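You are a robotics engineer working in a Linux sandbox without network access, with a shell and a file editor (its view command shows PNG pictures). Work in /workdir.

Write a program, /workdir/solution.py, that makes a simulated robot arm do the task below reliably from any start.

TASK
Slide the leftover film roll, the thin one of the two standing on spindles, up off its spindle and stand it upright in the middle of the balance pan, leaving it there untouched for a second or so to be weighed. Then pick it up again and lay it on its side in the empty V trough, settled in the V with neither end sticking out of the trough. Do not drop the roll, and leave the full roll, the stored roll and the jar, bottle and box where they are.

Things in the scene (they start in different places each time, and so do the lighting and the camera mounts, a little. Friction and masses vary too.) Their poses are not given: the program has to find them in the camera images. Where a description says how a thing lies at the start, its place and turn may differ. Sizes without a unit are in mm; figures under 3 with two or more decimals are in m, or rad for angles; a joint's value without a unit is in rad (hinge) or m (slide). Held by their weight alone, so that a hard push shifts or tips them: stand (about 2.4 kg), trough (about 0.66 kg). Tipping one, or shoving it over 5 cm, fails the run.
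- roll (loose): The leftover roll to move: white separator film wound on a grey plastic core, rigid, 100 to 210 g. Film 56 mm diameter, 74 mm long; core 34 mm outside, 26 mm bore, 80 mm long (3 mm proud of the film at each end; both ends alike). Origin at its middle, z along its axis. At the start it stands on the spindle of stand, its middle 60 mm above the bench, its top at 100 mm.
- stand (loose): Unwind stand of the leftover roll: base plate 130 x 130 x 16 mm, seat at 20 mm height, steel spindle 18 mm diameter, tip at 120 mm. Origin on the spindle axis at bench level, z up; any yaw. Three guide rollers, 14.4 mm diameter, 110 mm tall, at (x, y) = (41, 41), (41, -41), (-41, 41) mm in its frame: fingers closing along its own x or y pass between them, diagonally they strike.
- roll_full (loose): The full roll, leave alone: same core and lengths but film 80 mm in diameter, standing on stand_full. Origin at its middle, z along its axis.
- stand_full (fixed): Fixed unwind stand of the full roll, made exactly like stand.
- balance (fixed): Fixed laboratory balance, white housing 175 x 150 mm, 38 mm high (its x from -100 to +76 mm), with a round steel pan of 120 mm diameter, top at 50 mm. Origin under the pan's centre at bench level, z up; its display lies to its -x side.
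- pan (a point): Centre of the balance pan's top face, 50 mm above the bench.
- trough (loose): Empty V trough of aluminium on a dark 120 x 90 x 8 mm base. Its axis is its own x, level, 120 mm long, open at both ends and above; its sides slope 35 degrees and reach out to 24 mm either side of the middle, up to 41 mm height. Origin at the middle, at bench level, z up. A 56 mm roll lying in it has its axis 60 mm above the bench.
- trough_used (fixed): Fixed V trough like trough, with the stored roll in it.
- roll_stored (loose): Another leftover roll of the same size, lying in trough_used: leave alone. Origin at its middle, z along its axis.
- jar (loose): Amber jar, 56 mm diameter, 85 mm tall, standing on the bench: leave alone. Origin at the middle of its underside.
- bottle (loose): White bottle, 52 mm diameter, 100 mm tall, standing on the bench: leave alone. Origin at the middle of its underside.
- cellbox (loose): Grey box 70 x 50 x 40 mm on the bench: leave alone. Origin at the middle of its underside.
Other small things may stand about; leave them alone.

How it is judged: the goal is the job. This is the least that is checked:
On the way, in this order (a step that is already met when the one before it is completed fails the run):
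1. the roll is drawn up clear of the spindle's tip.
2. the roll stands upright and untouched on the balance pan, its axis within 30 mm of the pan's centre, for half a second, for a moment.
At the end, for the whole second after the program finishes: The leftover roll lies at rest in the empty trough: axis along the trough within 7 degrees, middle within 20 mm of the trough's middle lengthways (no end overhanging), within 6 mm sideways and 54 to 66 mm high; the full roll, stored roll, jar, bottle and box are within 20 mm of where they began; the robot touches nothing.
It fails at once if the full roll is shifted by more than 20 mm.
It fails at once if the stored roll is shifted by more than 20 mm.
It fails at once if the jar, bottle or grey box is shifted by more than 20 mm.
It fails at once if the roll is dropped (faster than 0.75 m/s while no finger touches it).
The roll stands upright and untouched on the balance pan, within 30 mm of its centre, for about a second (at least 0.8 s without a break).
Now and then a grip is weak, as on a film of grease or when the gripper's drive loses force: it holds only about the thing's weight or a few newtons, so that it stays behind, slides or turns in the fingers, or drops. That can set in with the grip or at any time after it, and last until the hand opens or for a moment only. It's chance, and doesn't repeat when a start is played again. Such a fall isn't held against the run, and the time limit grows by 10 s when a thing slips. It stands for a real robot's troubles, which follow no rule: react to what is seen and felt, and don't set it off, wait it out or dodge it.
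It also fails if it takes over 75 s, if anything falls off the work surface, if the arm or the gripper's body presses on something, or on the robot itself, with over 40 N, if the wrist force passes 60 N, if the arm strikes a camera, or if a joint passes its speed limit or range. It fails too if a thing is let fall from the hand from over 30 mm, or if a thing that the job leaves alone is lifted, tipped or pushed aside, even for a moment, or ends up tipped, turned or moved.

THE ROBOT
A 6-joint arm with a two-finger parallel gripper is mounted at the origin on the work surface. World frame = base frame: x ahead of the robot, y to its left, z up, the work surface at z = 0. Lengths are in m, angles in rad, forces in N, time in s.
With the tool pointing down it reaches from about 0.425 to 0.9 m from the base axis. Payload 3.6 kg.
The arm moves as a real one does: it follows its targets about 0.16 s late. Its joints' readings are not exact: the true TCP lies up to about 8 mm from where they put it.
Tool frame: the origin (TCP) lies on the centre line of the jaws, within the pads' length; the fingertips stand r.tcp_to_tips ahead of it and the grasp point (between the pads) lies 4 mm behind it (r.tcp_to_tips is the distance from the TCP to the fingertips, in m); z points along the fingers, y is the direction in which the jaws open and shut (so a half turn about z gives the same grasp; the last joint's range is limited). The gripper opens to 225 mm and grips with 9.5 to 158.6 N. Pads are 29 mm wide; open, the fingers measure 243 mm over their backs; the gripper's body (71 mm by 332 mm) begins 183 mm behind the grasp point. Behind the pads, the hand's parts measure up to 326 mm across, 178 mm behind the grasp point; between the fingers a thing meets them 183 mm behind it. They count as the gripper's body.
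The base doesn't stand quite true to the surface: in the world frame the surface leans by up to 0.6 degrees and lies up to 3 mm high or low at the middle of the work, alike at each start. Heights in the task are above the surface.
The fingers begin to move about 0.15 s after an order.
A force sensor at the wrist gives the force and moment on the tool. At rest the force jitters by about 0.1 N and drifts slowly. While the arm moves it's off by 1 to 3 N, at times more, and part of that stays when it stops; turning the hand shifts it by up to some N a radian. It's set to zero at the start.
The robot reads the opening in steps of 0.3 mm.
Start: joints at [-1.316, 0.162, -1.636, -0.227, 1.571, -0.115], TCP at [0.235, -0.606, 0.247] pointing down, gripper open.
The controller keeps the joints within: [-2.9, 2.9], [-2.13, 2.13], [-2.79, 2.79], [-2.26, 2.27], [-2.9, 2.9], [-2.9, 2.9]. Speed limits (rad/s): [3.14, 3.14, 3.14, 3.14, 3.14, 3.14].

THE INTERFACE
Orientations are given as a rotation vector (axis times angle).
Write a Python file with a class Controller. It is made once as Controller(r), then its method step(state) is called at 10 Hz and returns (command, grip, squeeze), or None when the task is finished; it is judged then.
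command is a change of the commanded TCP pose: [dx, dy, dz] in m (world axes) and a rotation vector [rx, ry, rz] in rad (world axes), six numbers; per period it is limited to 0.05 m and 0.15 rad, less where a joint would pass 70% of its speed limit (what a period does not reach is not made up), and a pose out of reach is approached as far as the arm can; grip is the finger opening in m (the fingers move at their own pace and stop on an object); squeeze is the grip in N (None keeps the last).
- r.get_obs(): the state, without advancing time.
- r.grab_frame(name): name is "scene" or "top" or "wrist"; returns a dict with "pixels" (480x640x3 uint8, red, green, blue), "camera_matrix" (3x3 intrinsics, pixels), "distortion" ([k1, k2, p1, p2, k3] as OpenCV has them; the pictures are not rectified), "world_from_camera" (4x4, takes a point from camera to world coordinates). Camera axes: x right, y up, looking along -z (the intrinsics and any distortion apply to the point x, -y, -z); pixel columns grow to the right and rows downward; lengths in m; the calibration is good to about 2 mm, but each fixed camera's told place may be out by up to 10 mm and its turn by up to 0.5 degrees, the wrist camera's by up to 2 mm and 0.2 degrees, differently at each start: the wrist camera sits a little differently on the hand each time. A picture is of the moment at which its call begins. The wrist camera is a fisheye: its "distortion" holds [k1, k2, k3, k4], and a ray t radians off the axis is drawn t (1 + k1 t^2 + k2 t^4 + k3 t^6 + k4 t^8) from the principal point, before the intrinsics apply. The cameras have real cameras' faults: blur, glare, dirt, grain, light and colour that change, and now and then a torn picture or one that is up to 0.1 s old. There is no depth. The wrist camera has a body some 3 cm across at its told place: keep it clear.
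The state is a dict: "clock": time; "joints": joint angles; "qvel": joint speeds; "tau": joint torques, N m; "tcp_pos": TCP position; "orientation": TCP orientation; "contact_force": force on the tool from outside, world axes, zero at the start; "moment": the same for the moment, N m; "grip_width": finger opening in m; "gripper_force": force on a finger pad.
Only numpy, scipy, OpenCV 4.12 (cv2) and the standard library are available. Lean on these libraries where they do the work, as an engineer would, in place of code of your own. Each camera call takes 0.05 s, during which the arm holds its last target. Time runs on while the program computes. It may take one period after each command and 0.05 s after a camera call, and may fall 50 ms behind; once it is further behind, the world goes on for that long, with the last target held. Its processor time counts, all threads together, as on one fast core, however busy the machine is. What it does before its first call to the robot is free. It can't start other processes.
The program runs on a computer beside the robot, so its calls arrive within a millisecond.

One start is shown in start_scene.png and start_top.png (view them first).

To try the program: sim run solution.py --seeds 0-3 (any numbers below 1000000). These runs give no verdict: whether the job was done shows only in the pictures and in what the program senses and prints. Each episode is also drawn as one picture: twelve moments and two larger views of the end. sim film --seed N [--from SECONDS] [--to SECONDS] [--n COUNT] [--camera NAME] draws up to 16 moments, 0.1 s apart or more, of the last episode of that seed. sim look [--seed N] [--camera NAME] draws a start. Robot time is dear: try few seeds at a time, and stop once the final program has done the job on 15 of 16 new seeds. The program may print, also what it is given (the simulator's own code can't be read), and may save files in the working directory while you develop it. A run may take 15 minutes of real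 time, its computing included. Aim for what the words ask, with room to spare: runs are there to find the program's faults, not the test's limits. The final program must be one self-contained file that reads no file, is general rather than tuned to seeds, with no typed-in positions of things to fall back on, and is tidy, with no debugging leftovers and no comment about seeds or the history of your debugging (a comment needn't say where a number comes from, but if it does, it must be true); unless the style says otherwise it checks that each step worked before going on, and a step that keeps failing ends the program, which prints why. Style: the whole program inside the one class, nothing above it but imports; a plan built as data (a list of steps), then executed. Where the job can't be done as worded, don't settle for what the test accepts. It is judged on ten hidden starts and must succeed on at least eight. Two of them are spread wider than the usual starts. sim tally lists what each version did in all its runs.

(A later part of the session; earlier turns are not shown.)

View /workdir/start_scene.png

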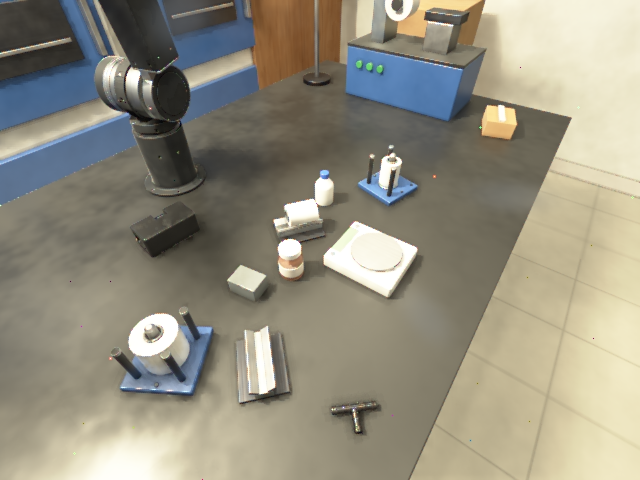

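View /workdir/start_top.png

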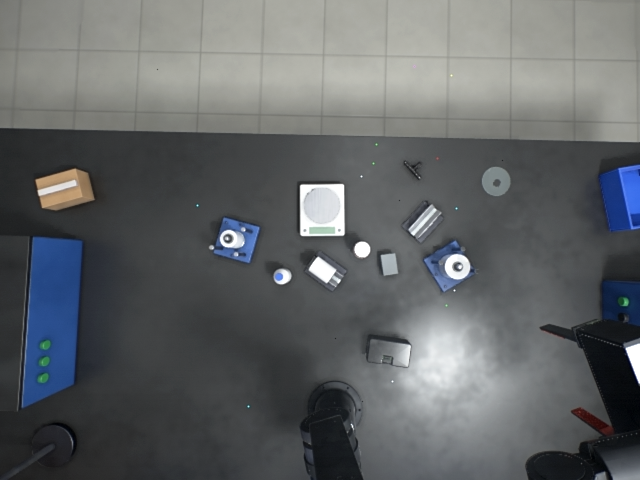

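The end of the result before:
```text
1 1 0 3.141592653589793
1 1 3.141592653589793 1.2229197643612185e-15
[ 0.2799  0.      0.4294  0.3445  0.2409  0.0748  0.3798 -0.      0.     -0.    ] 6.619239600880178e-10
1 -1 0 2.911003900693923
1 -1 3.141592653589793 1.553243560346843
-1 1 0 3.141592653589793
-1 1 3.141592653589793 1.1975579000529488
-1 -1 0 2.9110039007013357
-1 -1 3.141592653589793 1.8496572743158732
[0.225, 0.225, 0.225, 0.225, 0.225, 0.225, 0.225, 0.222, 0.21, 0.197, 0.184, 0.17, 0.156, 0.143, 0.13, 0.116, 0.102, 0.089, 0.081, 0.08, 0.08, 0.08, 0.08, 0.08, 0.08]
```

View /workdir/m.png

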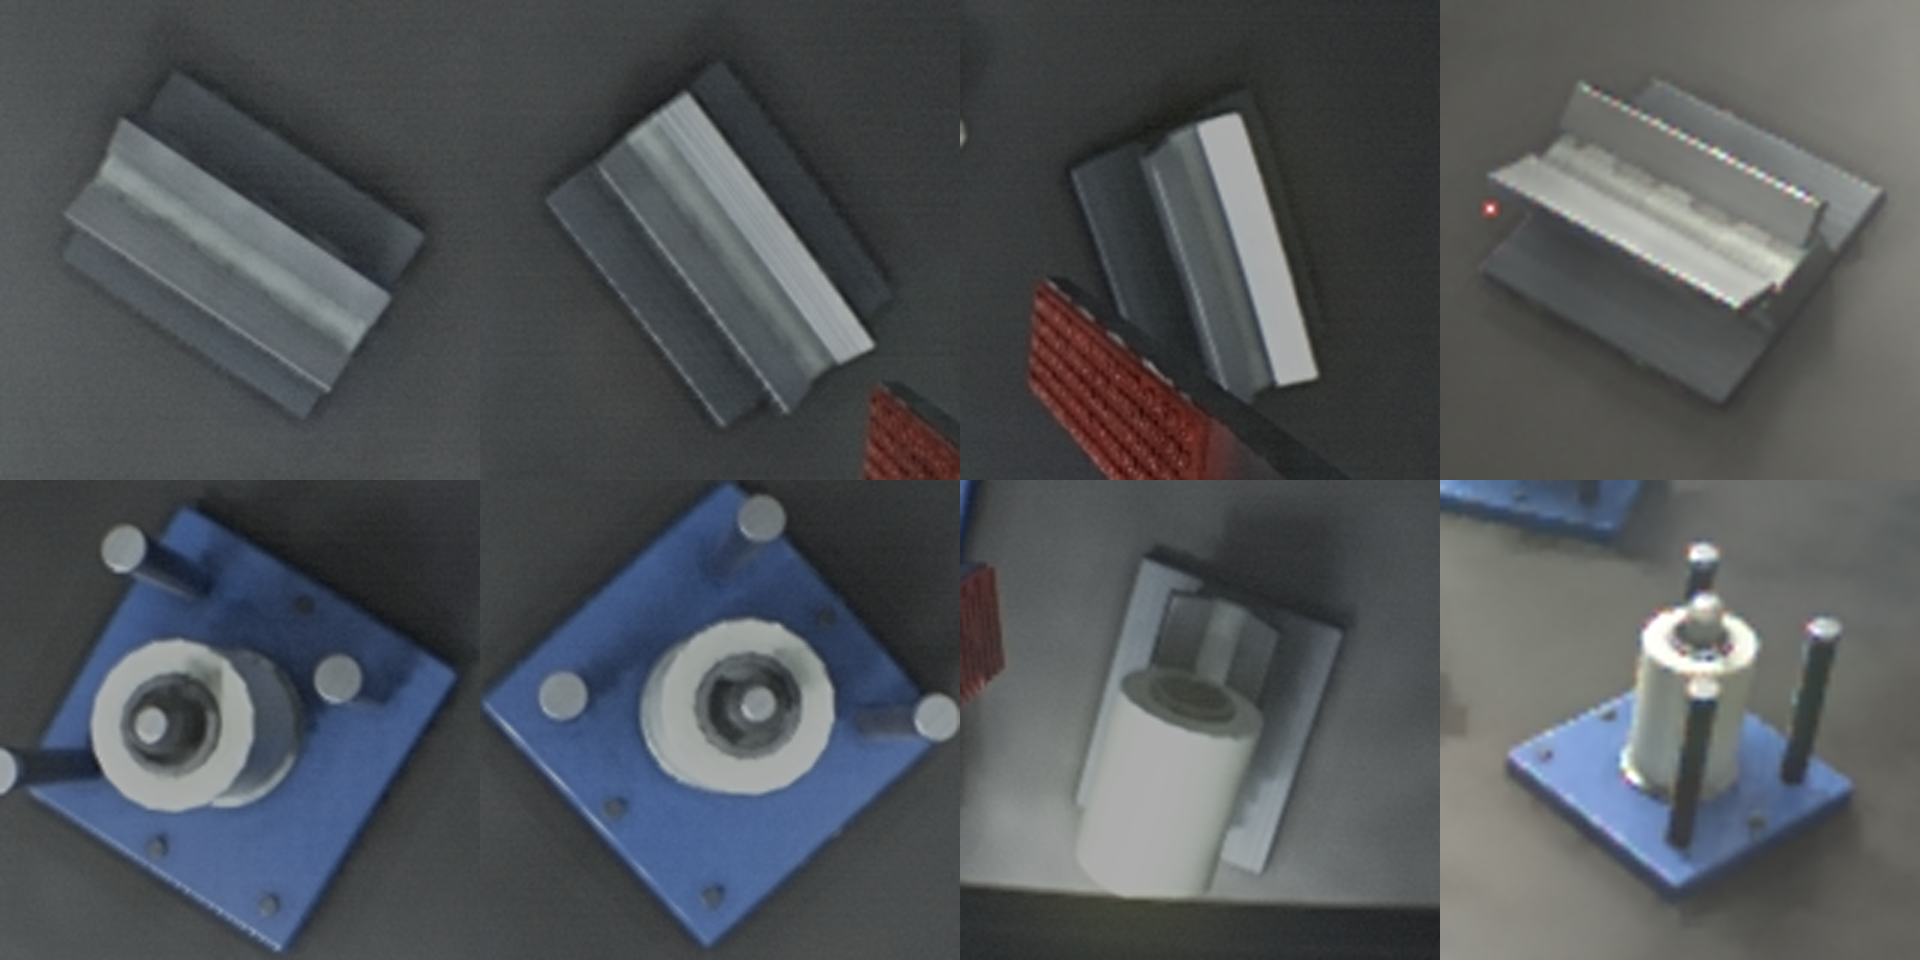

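```bash
cd /workdir; mkdir -p looks; for s in $(seq 1 28); do f=$(sim look --seed $s --camera top | cut -d' ' -f2); cp $f looks/top_$s.png; done; python3 -c "
import cv2,numpy as np
I=[cv2.imread(f'looks/top_{i}.png')[120:400,120:560] for i in range(5,29)]
cv2.imwrite('m.png',np.vstack([np.hstack(I[i:i+4]) for i in range(0,24,4)]))"
```

View /workdir/m.png

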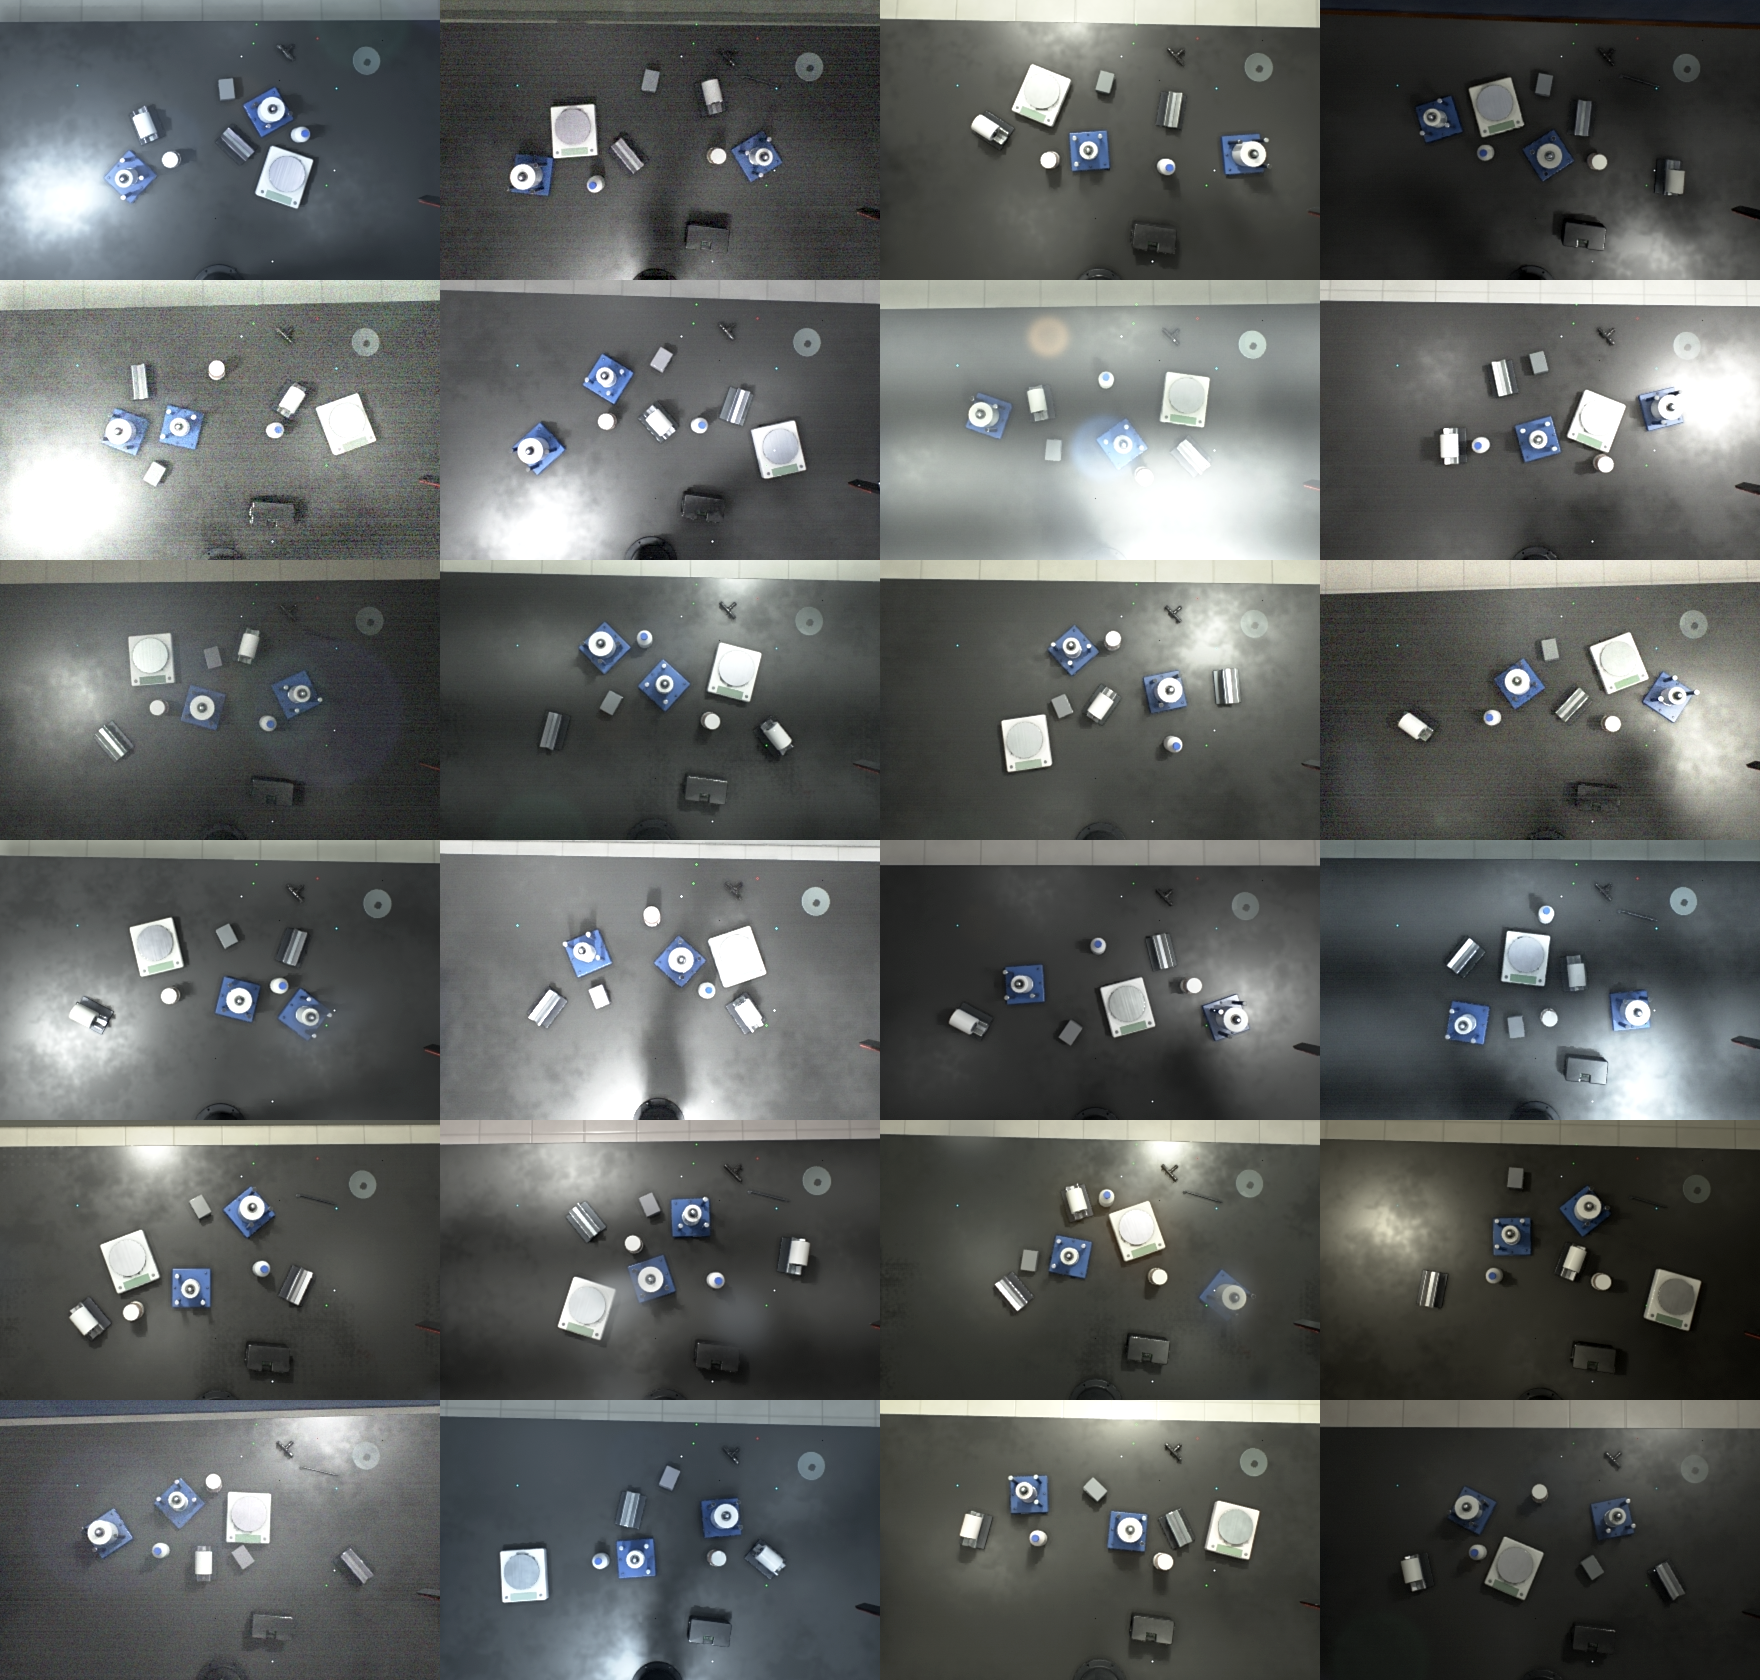

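```bash
cd /workdir; cat > p_vision.py <<'E'
    # ------------------------------------------------------------------ pictures

    def view(self, name):
        """A still picture: the median of three frames, which removes tears and some grain."""
        frames = [self.r.grab_frame(name) for _ in range(3)]
        a, b, c = (f["pixels"] for f in frames)
        median = np.maximum(np.minimum(a, b), np.minimum(np.maximum(a, b), c))
        return self.develop(name, frames[-1], median)

    def develop(self, name, frame, pixels):
        """Rectify a picture and work out its projection and its edge field.

        The field holds each edge's direction as a doubled angle, so it is blind to which side is
        brighter, and is scaled by the local contrast, so it is nearly blind to lighting.
        """
        K, D = np.array(frame["camera_matrix"]), np.array(frame["distortion"])
        if name == "wrist":
            pixels = cv2.fisheye.undistortImage(pixels, K, D[:4], Knew=K)
        else:
            pixels = cv2.undistort(pixels, K, D)
        pose = np.array(frame["world_from_camera"])
        smooth = cv2.GaussianBlur(pixels.astype(np.float32), (0, 0), 0.9 if name == "wrist" else 0.6)
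        gx, gy = cv2.Sobel(smooth, -1, 1, 0), cv2.Sobel(smooth, -1, 0, 1)
        xx, yy, xy = (cv2.transform(g, np.ones((1, 3))) for g in (gx * gx, gy * gy, gx * gy))
        size = np.sqrt(xx + yy) + 1e-3
        scale = size * (cv2.dilate(size, np.ones((3, 3))) + 2.5 * np.median(size[:340:4, ::4]) + 5)
        field = cv2.merge([(xx - yy) / scale, 2 * xy / scale])
        return SimpleNamespace(pixels=pixels, eye=pose[:3, 3], field=field,
                               P=K @ np.diag([1, -1, -1]) @ np.linalg.inv(pose)[:3])

    @staticmethod
    def project(view, points):
        h = (points.reshape(-1, 3) @ view.P[:, :3].T + view.P[:, 3]).reshape(points.shape)
        return (h[..., :2] / np.maximum(h[..., 2:], 1e-3)).astype(np.float32)

    @staticmethod
    def sample(image, uv):
        return cv2.remap(image, uv, None, cv2.INTER_LINEAR)

    # ------------------------------------------------------------------ edge models

    @staticmethod
    def line(a, b):
        """Edge samples, one row each: point, then tangent."""
        a, b = np.array(a, float), np.array(b, float)
        length = np.linalg.norm(b - a)
        n = max(2, round(length / 0.006))
        along = (np.arange(n)[:, None] + 0.5) / n
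        return np.hstack([a + along * (b - a), np.tile((b - a) / length, (n, 1))])

    @staticmethod
    def ring(radius, z, n, x=0.0, y=0.0):
        t = np.arange(n) * 2 * np.pi / n
        c, s = np.cos(t), np.sin(t)
        return np.c_[x + radius * c, y + radius * s, np.full(n, z), -s, c, np.zeros(n)]

    def outline(self, *corners):
        return np.vstack([self.line(a, b) for a, b in zip(corners, corners[1:] + corners[:1])])

    def oblong(self, x0, x1, y, z):
        return self.outline((x0, -y, z), (x1, -y, z), (x1, y, z), (x0, y, z))

    def edge_models(self):
        """For each kind of thing: its edges as seen from above, and the turn after which they repeat."""
        stand = [self.oblong(-0.065, 0.065, 0.065, 0.016), self.ring(0.017, 0.099, 12)]
        stand += [self.ring(0.0072, 0.110, 6, x, y) for x in (-0.041, 0.041) for y in (-0.041, 0.041)]
        base = self.oblong(-0.06, 0.06, 0.045, 0.008)
        vee = self.outline((-0.06, -0.0245, 0.040), (0.06, -0.0245, 0.040), (0.06, 0, 0.026),
                           (0.06, 0.0245, 0.040), (-0.06, 0.0245, 0.040), (-0.06, 0, 0.026))
        creases = [self.line((-0.06, y, 0.029), (0.06, y, 0.029))[::2] for y in (-0.006, 0.006)]
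        models = {
            "balance": ([self.oblong(-0.100, 0.076, 0.075, 0.037), self.ring(0.06, 0.049, 64)], 2 * np.pi),
            "stand_full": (stand + [self.ring(0.040, 0.097, 48)], np.pi / 2),
            "stand": (stand + [self.ring(0.028, 0.097, 48)], np.pi / 2),
            "trough": ([base[::2], vee] + creases, np.pi),
            "roll_stored": ([self.oblong(-0.037, 0.037, 0.028, 0.066)], np.pi),
            "box": ([self.oblong(-0.035, 0.035, 0.025, 0.040)], np.pi),
            "jar": ([self.ring(0.028, 0.080, 32)], 0.1),
            "bottle": ([self.ring(0.026, 0.060, 32), self.ring(0.013, 0.100, 16)], 0.1),
        }
        return {kind: (np.vstack(edges), period) for kind, (edges, period) in models.items()}

    def thing_edges(self, kind, poses):
        """Points, tangents and weights of a thing's edges for each pose (x, y, z, yaw)."""
        edges = self.models[kind][0]
        turn = Rotation.from_euler("z", -poses[:, 3:]).as_matrix()
        return edges[:, :3] @ turn + poses[:, None, :3], edges[:, 3:] @ turn, np.ones((1, len(edges)))

    def roll_edges(self, view, middle, axis):
        """Points, tangents and weights of the roll's visible edges for each middle and axis."""
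        sight = view.eye - middle
        along = np.sum(sight * axis, 1, keepdims=True)
        across = sight - along * axis
        reach = np.linalg.norm(across, axis=1, keepdims=True) + 1e-9
        a, u = axis * np.where(along < 0, -1, 1), across / reach
        basis = np.stack([u, np.cross(a, u), a], 1)
        cos = np.minimum(self.RADIUS / reach, 1)
        near = np.vstack([self.ring(self.RADIUS, self.FILM_HALF, 40),
                          self.ring(self.CORE, self.HALF - 0.001, 24)])
        far = self.ring(self.RADIUS, -self.FILM_HALF, 32)
        sides = np.zeros((len(middle), 24, 6))
        sides[..., 0] = self.RADIUS * cos
        sides[..., 1] = self.RADIUS * np.sqrt(1 - cos ** 2) * np.repeat([-1, 1], 12)
        sides[..., 2] = np.tile(np.linspace(-0.033, 0.033, 12), 2)
        sides[..., 5] = 1
        edges = np.hstack([np.tile(np.vstack([near, far]), (len(middle), 1, 1)), sides])
        distance = np.hypot(along, reach)
        face = np.clip(4 * (abs(along) - self.HALF) / distance, 0, 1)
        weights = np.hstack([np.maximum(face, near[:, 0] > self.RADIUS * np.maximum(cos, 0.61)),
                             0.7 * (far[:, 0] > self.RADIUS * cos), np.tile(1.5 * reach / distance, 24)])
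        return edges[..., :3] @ basis + middle[:, None], edges[..., 3:] @ basis, weights

    # ------------------------------------------------------------------ fitting

    def match(self, view, field, points, tangents, weights):
        """How well each set of edges agrees with the picture: about 0 by chance, 1 at best."""
        uv = self.project(view, points)
        d = self.project(view, points + 0.001 * tangents) - uv
        dx, dy = d[..., 0], d[..., 1]
        seen = self.sample(field, uv)
        agree = (seen[..., 0] * (dy * dy - dx * dx) - seen[..., 1] * 2 * dx * dy) / (dx * dx + dy * dy + 1e-6)
        return np.sum(agree * weights, 1) / np.sum(weights, 1)

    def fit(self, views, edges_of, guess, span):
        """The parameters within guess +- span whose edges match the views best, and that match."""
        best, span = np.array(guess, float), np.array(span, float)
        for blur, population, rounds in ((2.0, 50, 22), (0.5, 15, 22)):
            fields = [cv2.GaussianBlur(v.field, (0, 0), blur) for v in views]

            def mismatch(x):
                return -np.mean([self.match(v, f, *edges_of(v, x.T)) for v, f in zip(views, fields)], 0)

            found = differential_evolution(mismatch, np.c_[best - span, best + span], x0=best, rng=0,
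                                           popsize=population, maxiter=rounds, tol=0, recombination=0.9,
                                           vectorized=True, updating="deferred", polish=False)
            best, span = found.x, span / 4
        return best, -found.fun

    def scan(self, view):
        """Match every model at every place and turn on the bench: kind -> (best match, its yaw) maps."""
        layers, maps, half = {}, {}, 33
        rows, columns = self.grid.shape[:2]
        shape = [fft.next_fast_len(n + half, real=True) for n in (rows, columns)]

        def layer(z):
            if z not in layers:
                points = self.grid + [0, 0, z]
                uv = self.project(view, points)
                ahead = (self.project(view, points + [0.01, 0, 0]) - uv) @ [1, 1j]
                seen = -np.conj(self.sample(view.field, uv) @ [1, 1j]) * (ahead / abs(ahead)) ** 2
                layers[z] = fft.rfft2(np.float32([seen.real, seen.imag]), shape)
            return layers[z]

        for kind, (_, period) in self.models.items():
            yaws = np.arange(0, period, np.pi / 24)
            scores = []
            for points, tangents in zip(*self.thing_edges(kind, np.outer(yaws, [0, 0, 0, 1]))[:2]):
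                i, j = np.rint(-points[:, :2] / self.CELL).astype(int).T
                twice = 2 * np.arctan2(tangents[:, 1], tangents[:, 0])
                heights = np.floor(points[:, 2] / 0.028 + 0.05) * 0.028 + 0.012
                total = 0
                for z in np.unique(heights):
                    kernel, at = np.zeros([2] + shape, np.float32), heights == z
                    np.add.at(kernel, (slice(None), i[at], j[at]), [np.cos(twice[at]), np.sin(twice[at])])
                    total = total + (fft.rfft2(kernel) * layer(z)).sum(0)
                scores.append(fft.irfft2(total, shape)[:rows, :columns] / len(points))
            maps[kind] = np.max(scores, 0), yaws[np.argmax(scores, 0)]
        return maps

    def likeliest(self, kind, taken):
        """The best pose of a kind in the scan, and its match, away from the taken (pose, radius) spots."""
        score, yaw = self.maps[kind]
        for pose, radius in taken:
            apart = np.hypot(self.grid[..., 0] - pose[0], self.grid[..., 1] - pose[1])
            score = np.where(apart < radius + self.FOOTPRINT[kind], -1, score)
        cell = np.unravel_index(np.argmax(score), score.shape)
        return np.r_[self.grid[cell], yaw[cell]], score[cell]

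    def assign_places(self):
        """Give each kind its own place, the most convincing first; small things yield to large ones."""
        things = {}
        for group in (["balance", "stand", "stand_full"], ["trough"], ["roll_stored", "box", "jar", "bottle"]):
            while group:
                taken = [(pose, self.FOOTPRINT[kind]) for kind, pose in things.items()]
                offers = {kind: self.likeliest(kind, taken) for kind in group}
                kind = max(group, key=lambda k: offers[k][1])
                things[kind] = offers[kind][0]
                group.remove(kind)
        return things
E
cat > t1.py <<'E'
import pickle,glob,cv2,numpy as np,time
from types import SimpleNamespace
from scipy import fft
from scipy.optimize import differential_evolution
from scipy.spatial.transform import Rotation
np.set_printoptions(precision=4,suppress=True,linewidth=160)
exec('class C:\n    RADIUS,HALF,FILM_HALF,CORE,CELL=.028,.04,.037,.017,.004\n    FOOTPRINT=dict(balance=.08,stand=.068,stand_full=.068,trough=.045,roll_stored=.035,box=.028,jar=.026,bottle=.024)\n'+open('p_vision.py').read())
c=C();c.models=c.edge_models();c.grid=np.stack(np.meshgrid(np.arange(.25,.85,.004),np.arange(-.62,.62,.004),[0.],indexing='ij'),-1)[:,:,0]
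log,fr=pickle.load(open(glob.glob('data/ex_*')[0],'rb'))
def draw(I,v,pts,col,k=1):
    for u in c.project(v,pts).reshape(-1,2): cv2.circle(I,tuple(int(round((a+.5)*k-.5)) for a in u),0 if k==1 else 1,col,-1)
if __name__=='__main__':
  out=[]
  for s in range(1,29):
    t=time.process_time()
    v=c.develop('top',fr[0],cv2.imread(f'looks/top_{s}.png')[...,::-1].copy());c.maps=c.scan(v);th=c.assign_places();t=time.process_time()-t
    I=v.pixels[...,::-1].copy();txt=''
    for k,p in th.items():
        u=c.project(v,p[:3]);cv2.putText(I,dict(balance='BAL',stand='THIN',stand_full='full',trough='TR',roll_stored='st',box='bx',jar='j',bottle='bo')[k],(int(u[0])-8,int(u[1])-16),0,.4,(0,0,255),1)
        if k in('balance','stand','trough'):
            draw(I,v,c.thing_edges(k,p[None])[0],(0,255,0))
            tk=[(q,c.FOOTPRINT[j]) for j,q in th.items() if j!=k and j in('balance','stand','stand_full')]
            txt+=f' {k} {c.likeliest(k,tk)[1]:.2f}/{c.likeliest(k,tk+[(p,.01)])[1]:.2f}'
    print(s,txt,round(t,2));out.append(I[130:370,130:530])
    if s==1: th1=th
  cv2.imwrite('m.png',np.vstack([np.hstack(out[i:i+4]) for i in range(0,28,4)]))
  W=[f for f in fr if f['name']=='wrist'];out=[]
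  for k,i in (('trough',1),('trough',2),('balance',2),('balance',3),('stand',5),('stand',6)):
    t=time.process_time();v=c.develop('wrist',W[i],W[i]['pixels']);p,sc=c.fit([v],lambda v,x:c.thing_edges(k,x),th1[k],[.03,.03,.015,.2]);print(k,th1[k],p,sc,time.process_time()-t)
    I=cv2.resize(v.pixels[...,::-1],None,fx=3,fy=3,interpolation=cv2.INTER_CUBIC);draw(I,v,c.thing_edges(k,p[None])[0],(0,0,255),3);u=c.project(v,p[:3]+[0,0,.03])*3
    out.append(cv2.getRectSubPix(I,(600,600),tuple(map(float,u))))
  cv2.imwrite('m2.png',np.vstack([np.hstack(out[i:i+3]) for i in (0,3)]))
E
OMP_NUM_THREADS=1 python3 t1.py
```

View /workdir/m.png

View /workdir/m2.png

```text
1  balance 0.65/0.22 stand 0.53/0.23 trough 0.49/0.32 0.27
2  stand 0.58/0.22 balance 0.54/0.17 trough 0.36/0.26 0.27
3  balance 0.61/0.18 stand 0.52/0.25 trough 0.55/0.27 0.24
4  stand 0.59/0.24 balance 0.55/0.21 trough 0.57/0.31 0.24
5  balance 0.59/0.21 stand 0.58/0.21 trough 0.48/0.27 0.25
6  balance 0.54/0.19 stand 0.46/0.20 trough 0.46/0.29 0.24
7  stand 0.59/0.24 balance 0.55/0.23 trough 0.45/0.28 0.26
8  balance 0.61/0.23 stand 0.58/0.23 trough 0.52/0.33 0.25
9  stand 0.48/0.22 balance 0.33/0.14 trough 0.33/0.21 0.25
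10  stand 0.51/0.24 balance 0.48/0.21 trough 0.45/0.30 0.25
11  balance 0.55/0.20 stand 0.44/0.22 trough 0.30/0.28 0.25
12  stand 0.66/0.26 balance 0.52/0.20 trough 0.46/0.35 0.25
13  balance 0.54/0.17 stand 0.45/0.18 trough 0.38/0.27 0.24
14  stand 0.67/0.24 balance 0.58/0.23 trough 0.45/0.28 0.25
15  balance 0.66/0.24 stand 0.52/0.21 trough 0.49/0.33 0.24
16  balance 0.45/0.17 stand 0.38/0.22 trough 0.42/0.25 0.26
17  balance 0.54/0.19 stand 0.49/0.24 trough 0.49/0.27 0.25
18  stand 0.50/0.20 balance 0.41/0.20 trough 0.53/0.26 0.26
19  balance 0.56/0.24 stand 0.56/0.26 trough 0.43/0.38 0.25
20  balance 0.57/0.23 stand 0.51/0.20 trough 0.48/0.28 0.25
21  stand 0.60/0.24 balance 0.53/0.20 trough 0.49/0.32 0.26
22  stand 0.57/0.23 balance 0.52/0.21 trough 0.49/0.40 0.25
23  stand 0.59/0.28 balance 0.56/0.24 trough 0.45/0.39 0.25
24  stand 0.65/0.22 balance 0.57/0.24 trough 0.45/0.43 0.25
25  stand 0.50/0.20 balance 0.41/0.15 trough 0.31/0.25 0.24
26  stand 0.61/0.23 balance 0.56/0.21 trough 0.52/0.30 0.25
27  balance 0.64/0.24 stand 0.57/0.25 trough 0.49/0.34 0.25
28  balance 0.62/0.22 stand 0.51/0.22 trough 0.42/0.41 0.25
trough [ 0.45   -0.368   0.      0.1309] [ 0.4605 -0.3718 -0.0081  0.1773] 0.47825980173504873 0.11317255999999976
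trough [ 0.45   -0.368   0.      0.1309] [ 0.458  -0.3771 -0.0098  0.1674] 0.49032204018338865 0.11785057000000165
balance [ 0.594  -0.164   0.      0.3927] [ 0.6013 -0.1685 -0.0085  0.3748] 0.6892897464324136 0.15101985000000084
balance [ 0.594  -0.164   0.      0.3927] [ 0.5994 -0.1701 -0.0107  0.379 ] 0.6869342966562917 0.1546499299999997
stand [0.606  0.264  0.     1.1781] [ 0.6034  0.2592 -0.0096  1.2396] 0.6691396610410667 0.15066761000000106
stand [0.606  0.264  0.     1.1781] [ 0.6031  0.2557 -0.0093  1.2396] 0.6367595450638599 0.1397844800000012
```

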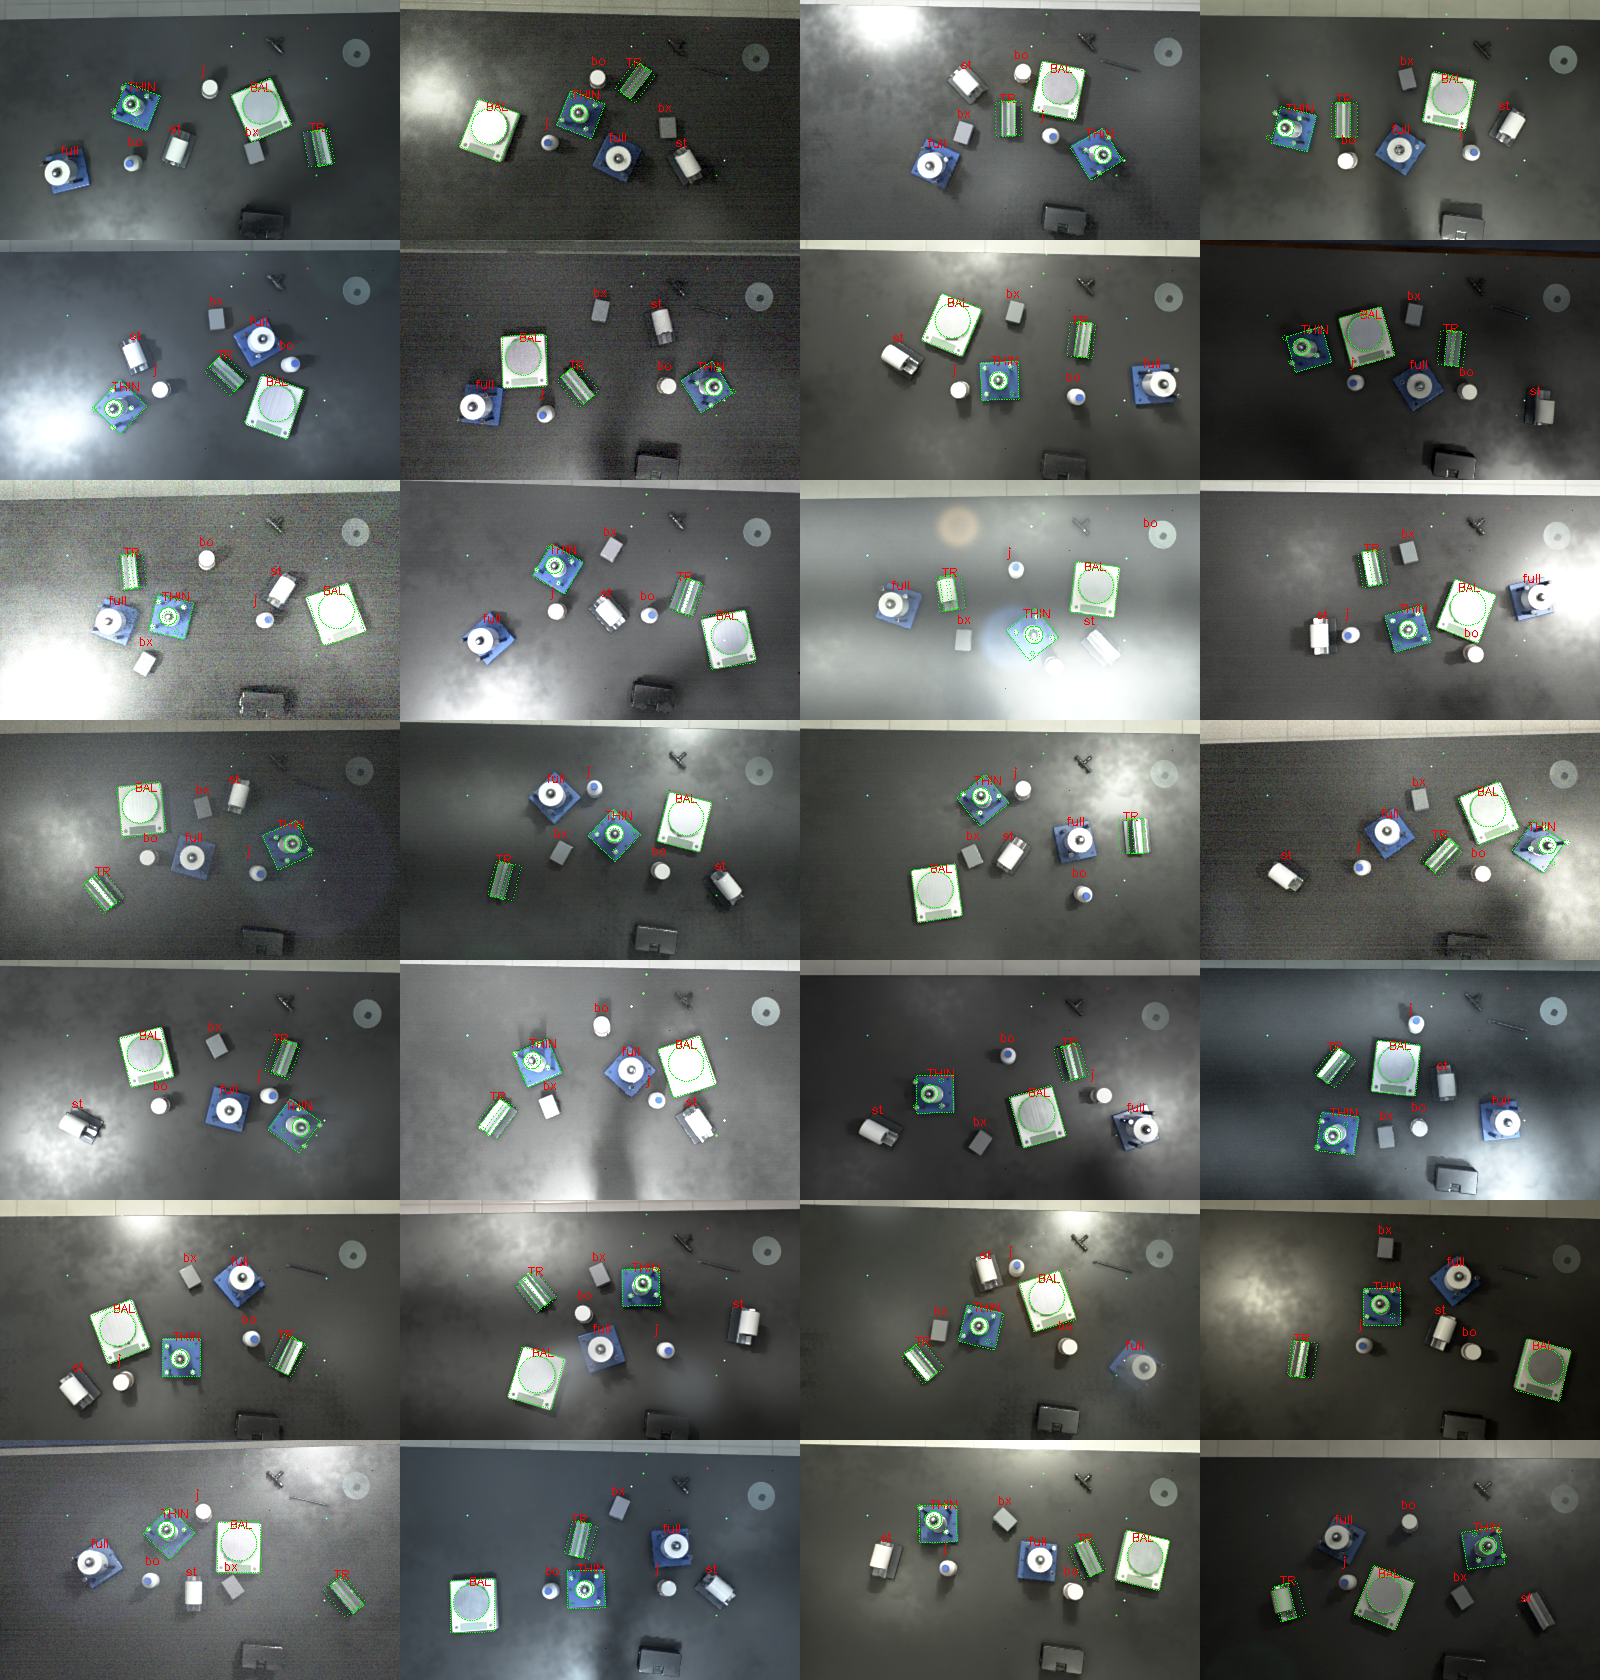

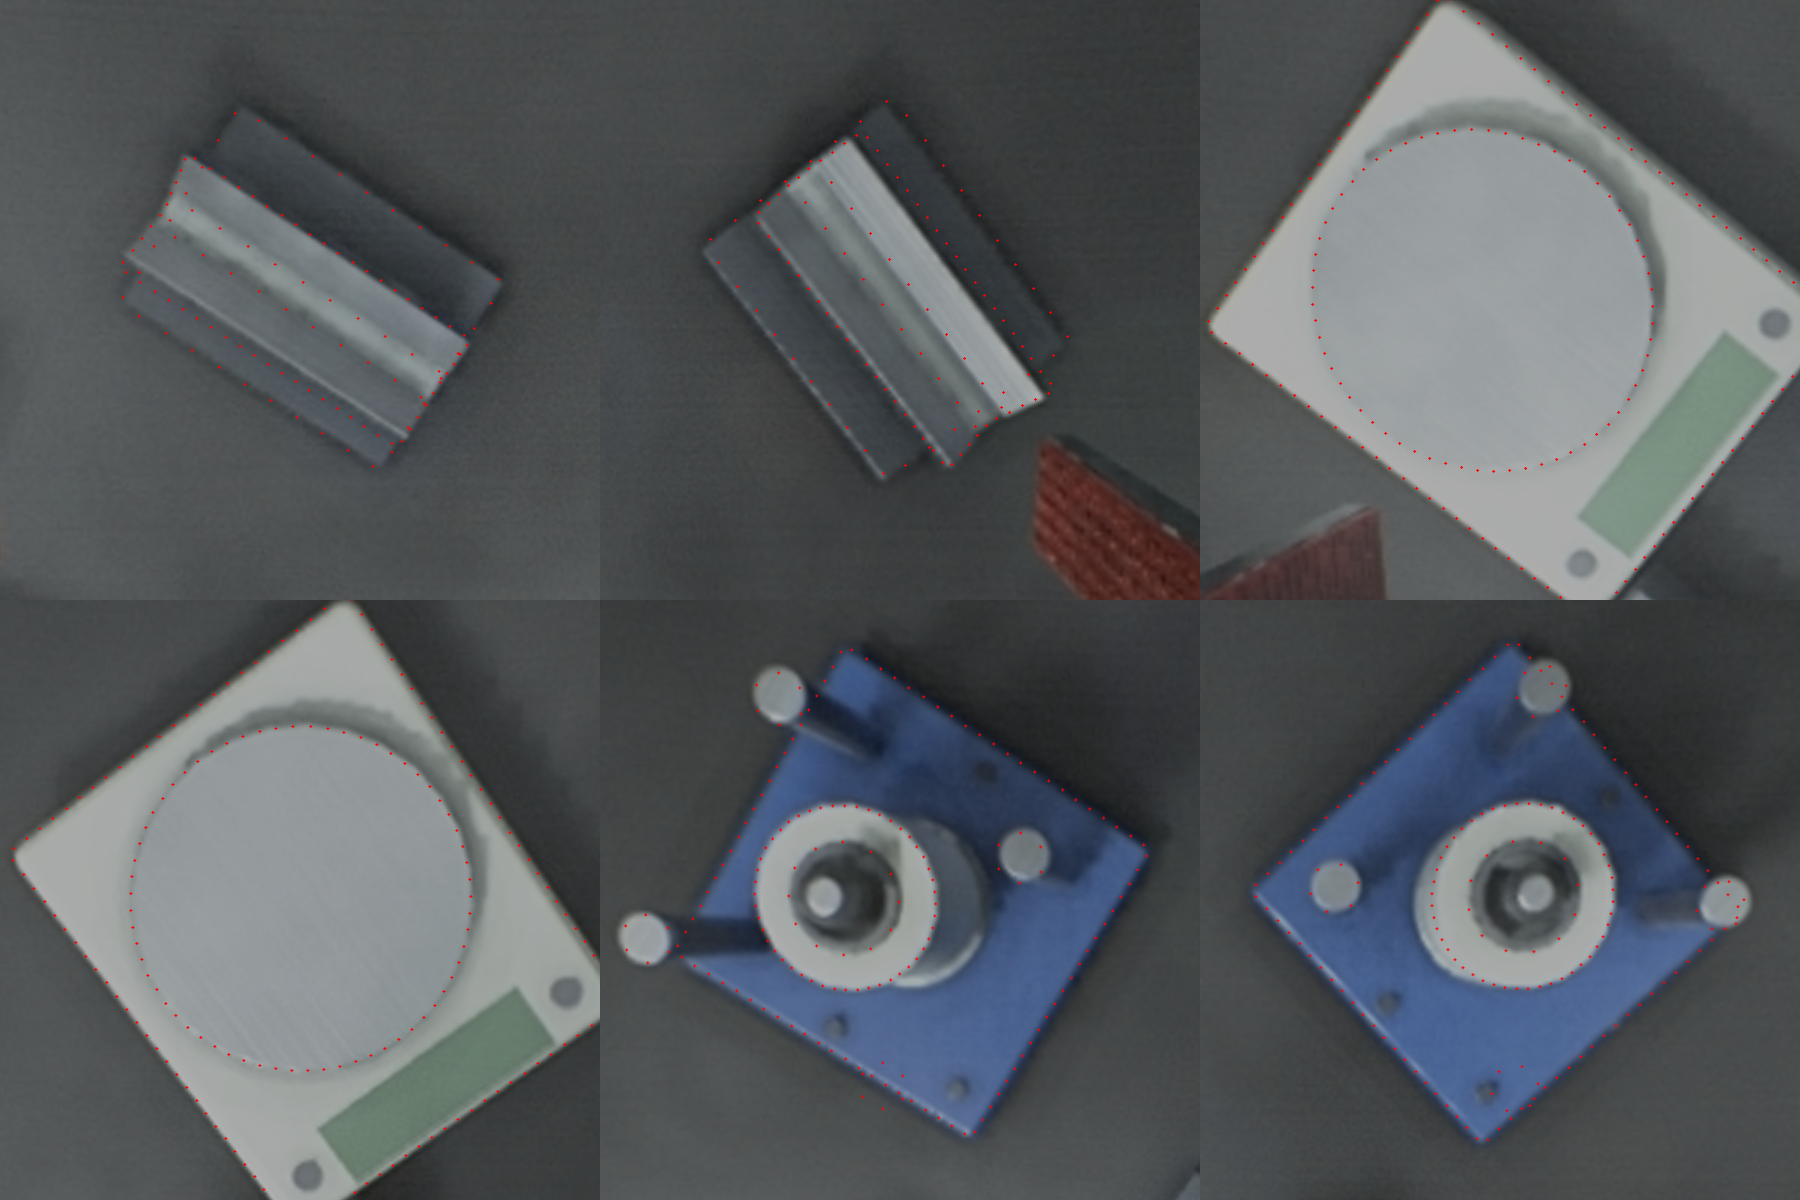

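```bash
cd /workdir; cat > t2.py <<'E'
from t1 import *
W=[f for f in fr if f['name']=='wrist']
out=[]
for i,g in ((1,[.4605,-.3718,.177]),(2,[.458,-.377,.17])):
    v=c.develop('wrist',W[i],W[i]['pixels']);print(v.eye)
    for z in (.037,):
        X,Y=np.meshgrid(np.arange(-.08,.08,.0002),np.arange(-.06,.06,.0002))
        P=Rotation.from_euler('z',g[2]).apply(np.c_[X.ravel(),Y.ravel(),X.ravel()*0]).reshape(*X.shape,3)+[g[0],g[1],z]
        I=c.sample(v.pixels,c.project(v,P));out.append(I)
        from scipy.signal import find_peaks
        pr=np.gradient(cv2.GaussianBlur(I[:,200:600].mean((1,2)),(0,0),3).ravel());k=find_peaks(abs(pr),.3)[0];print(np.c_[Y[k,0]*1e3,pr[k]].T)
E
python3 t2.py
```

```text
[ 0.4362 -0.4755  0.4875]
[[-55.     -49.8    -46.2    -43.4    -38.4    -32.     -28.2    -24.6    -19.2    -13.8    -10.2     -2.2      5.2     16.4     18.8     23.8     32.8
   37.    ]
 [ -0.6827   2.1465  -0.3475  -0.3079  -0.3579  -0.3433   0.4778   5.9375  -0.4165  -0.4297   1.3236  -2.1052   0.4417   1.3103  -3.3353   0.4521  -1.4413
    0.6683]]
[ 0.5567 -0.325   0.4873]
[[-40.2    -36.     -22.     -18.8    -13.6     -6.6     -3.4      0.8      6.       9.      12.6     21.8     24.2     29.4     33.2     44.2     46.6
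   50.6   ]
 [ -0.6676   1.1678  -0.6065   8.6049  -0.5409  -0.3928  -3.7082   1.1241  -1.3658  -1.1652   0.397    2.1356  -4.1166   0.4935   0.3718   1.5997  -3.3852
    0.6876]]
```

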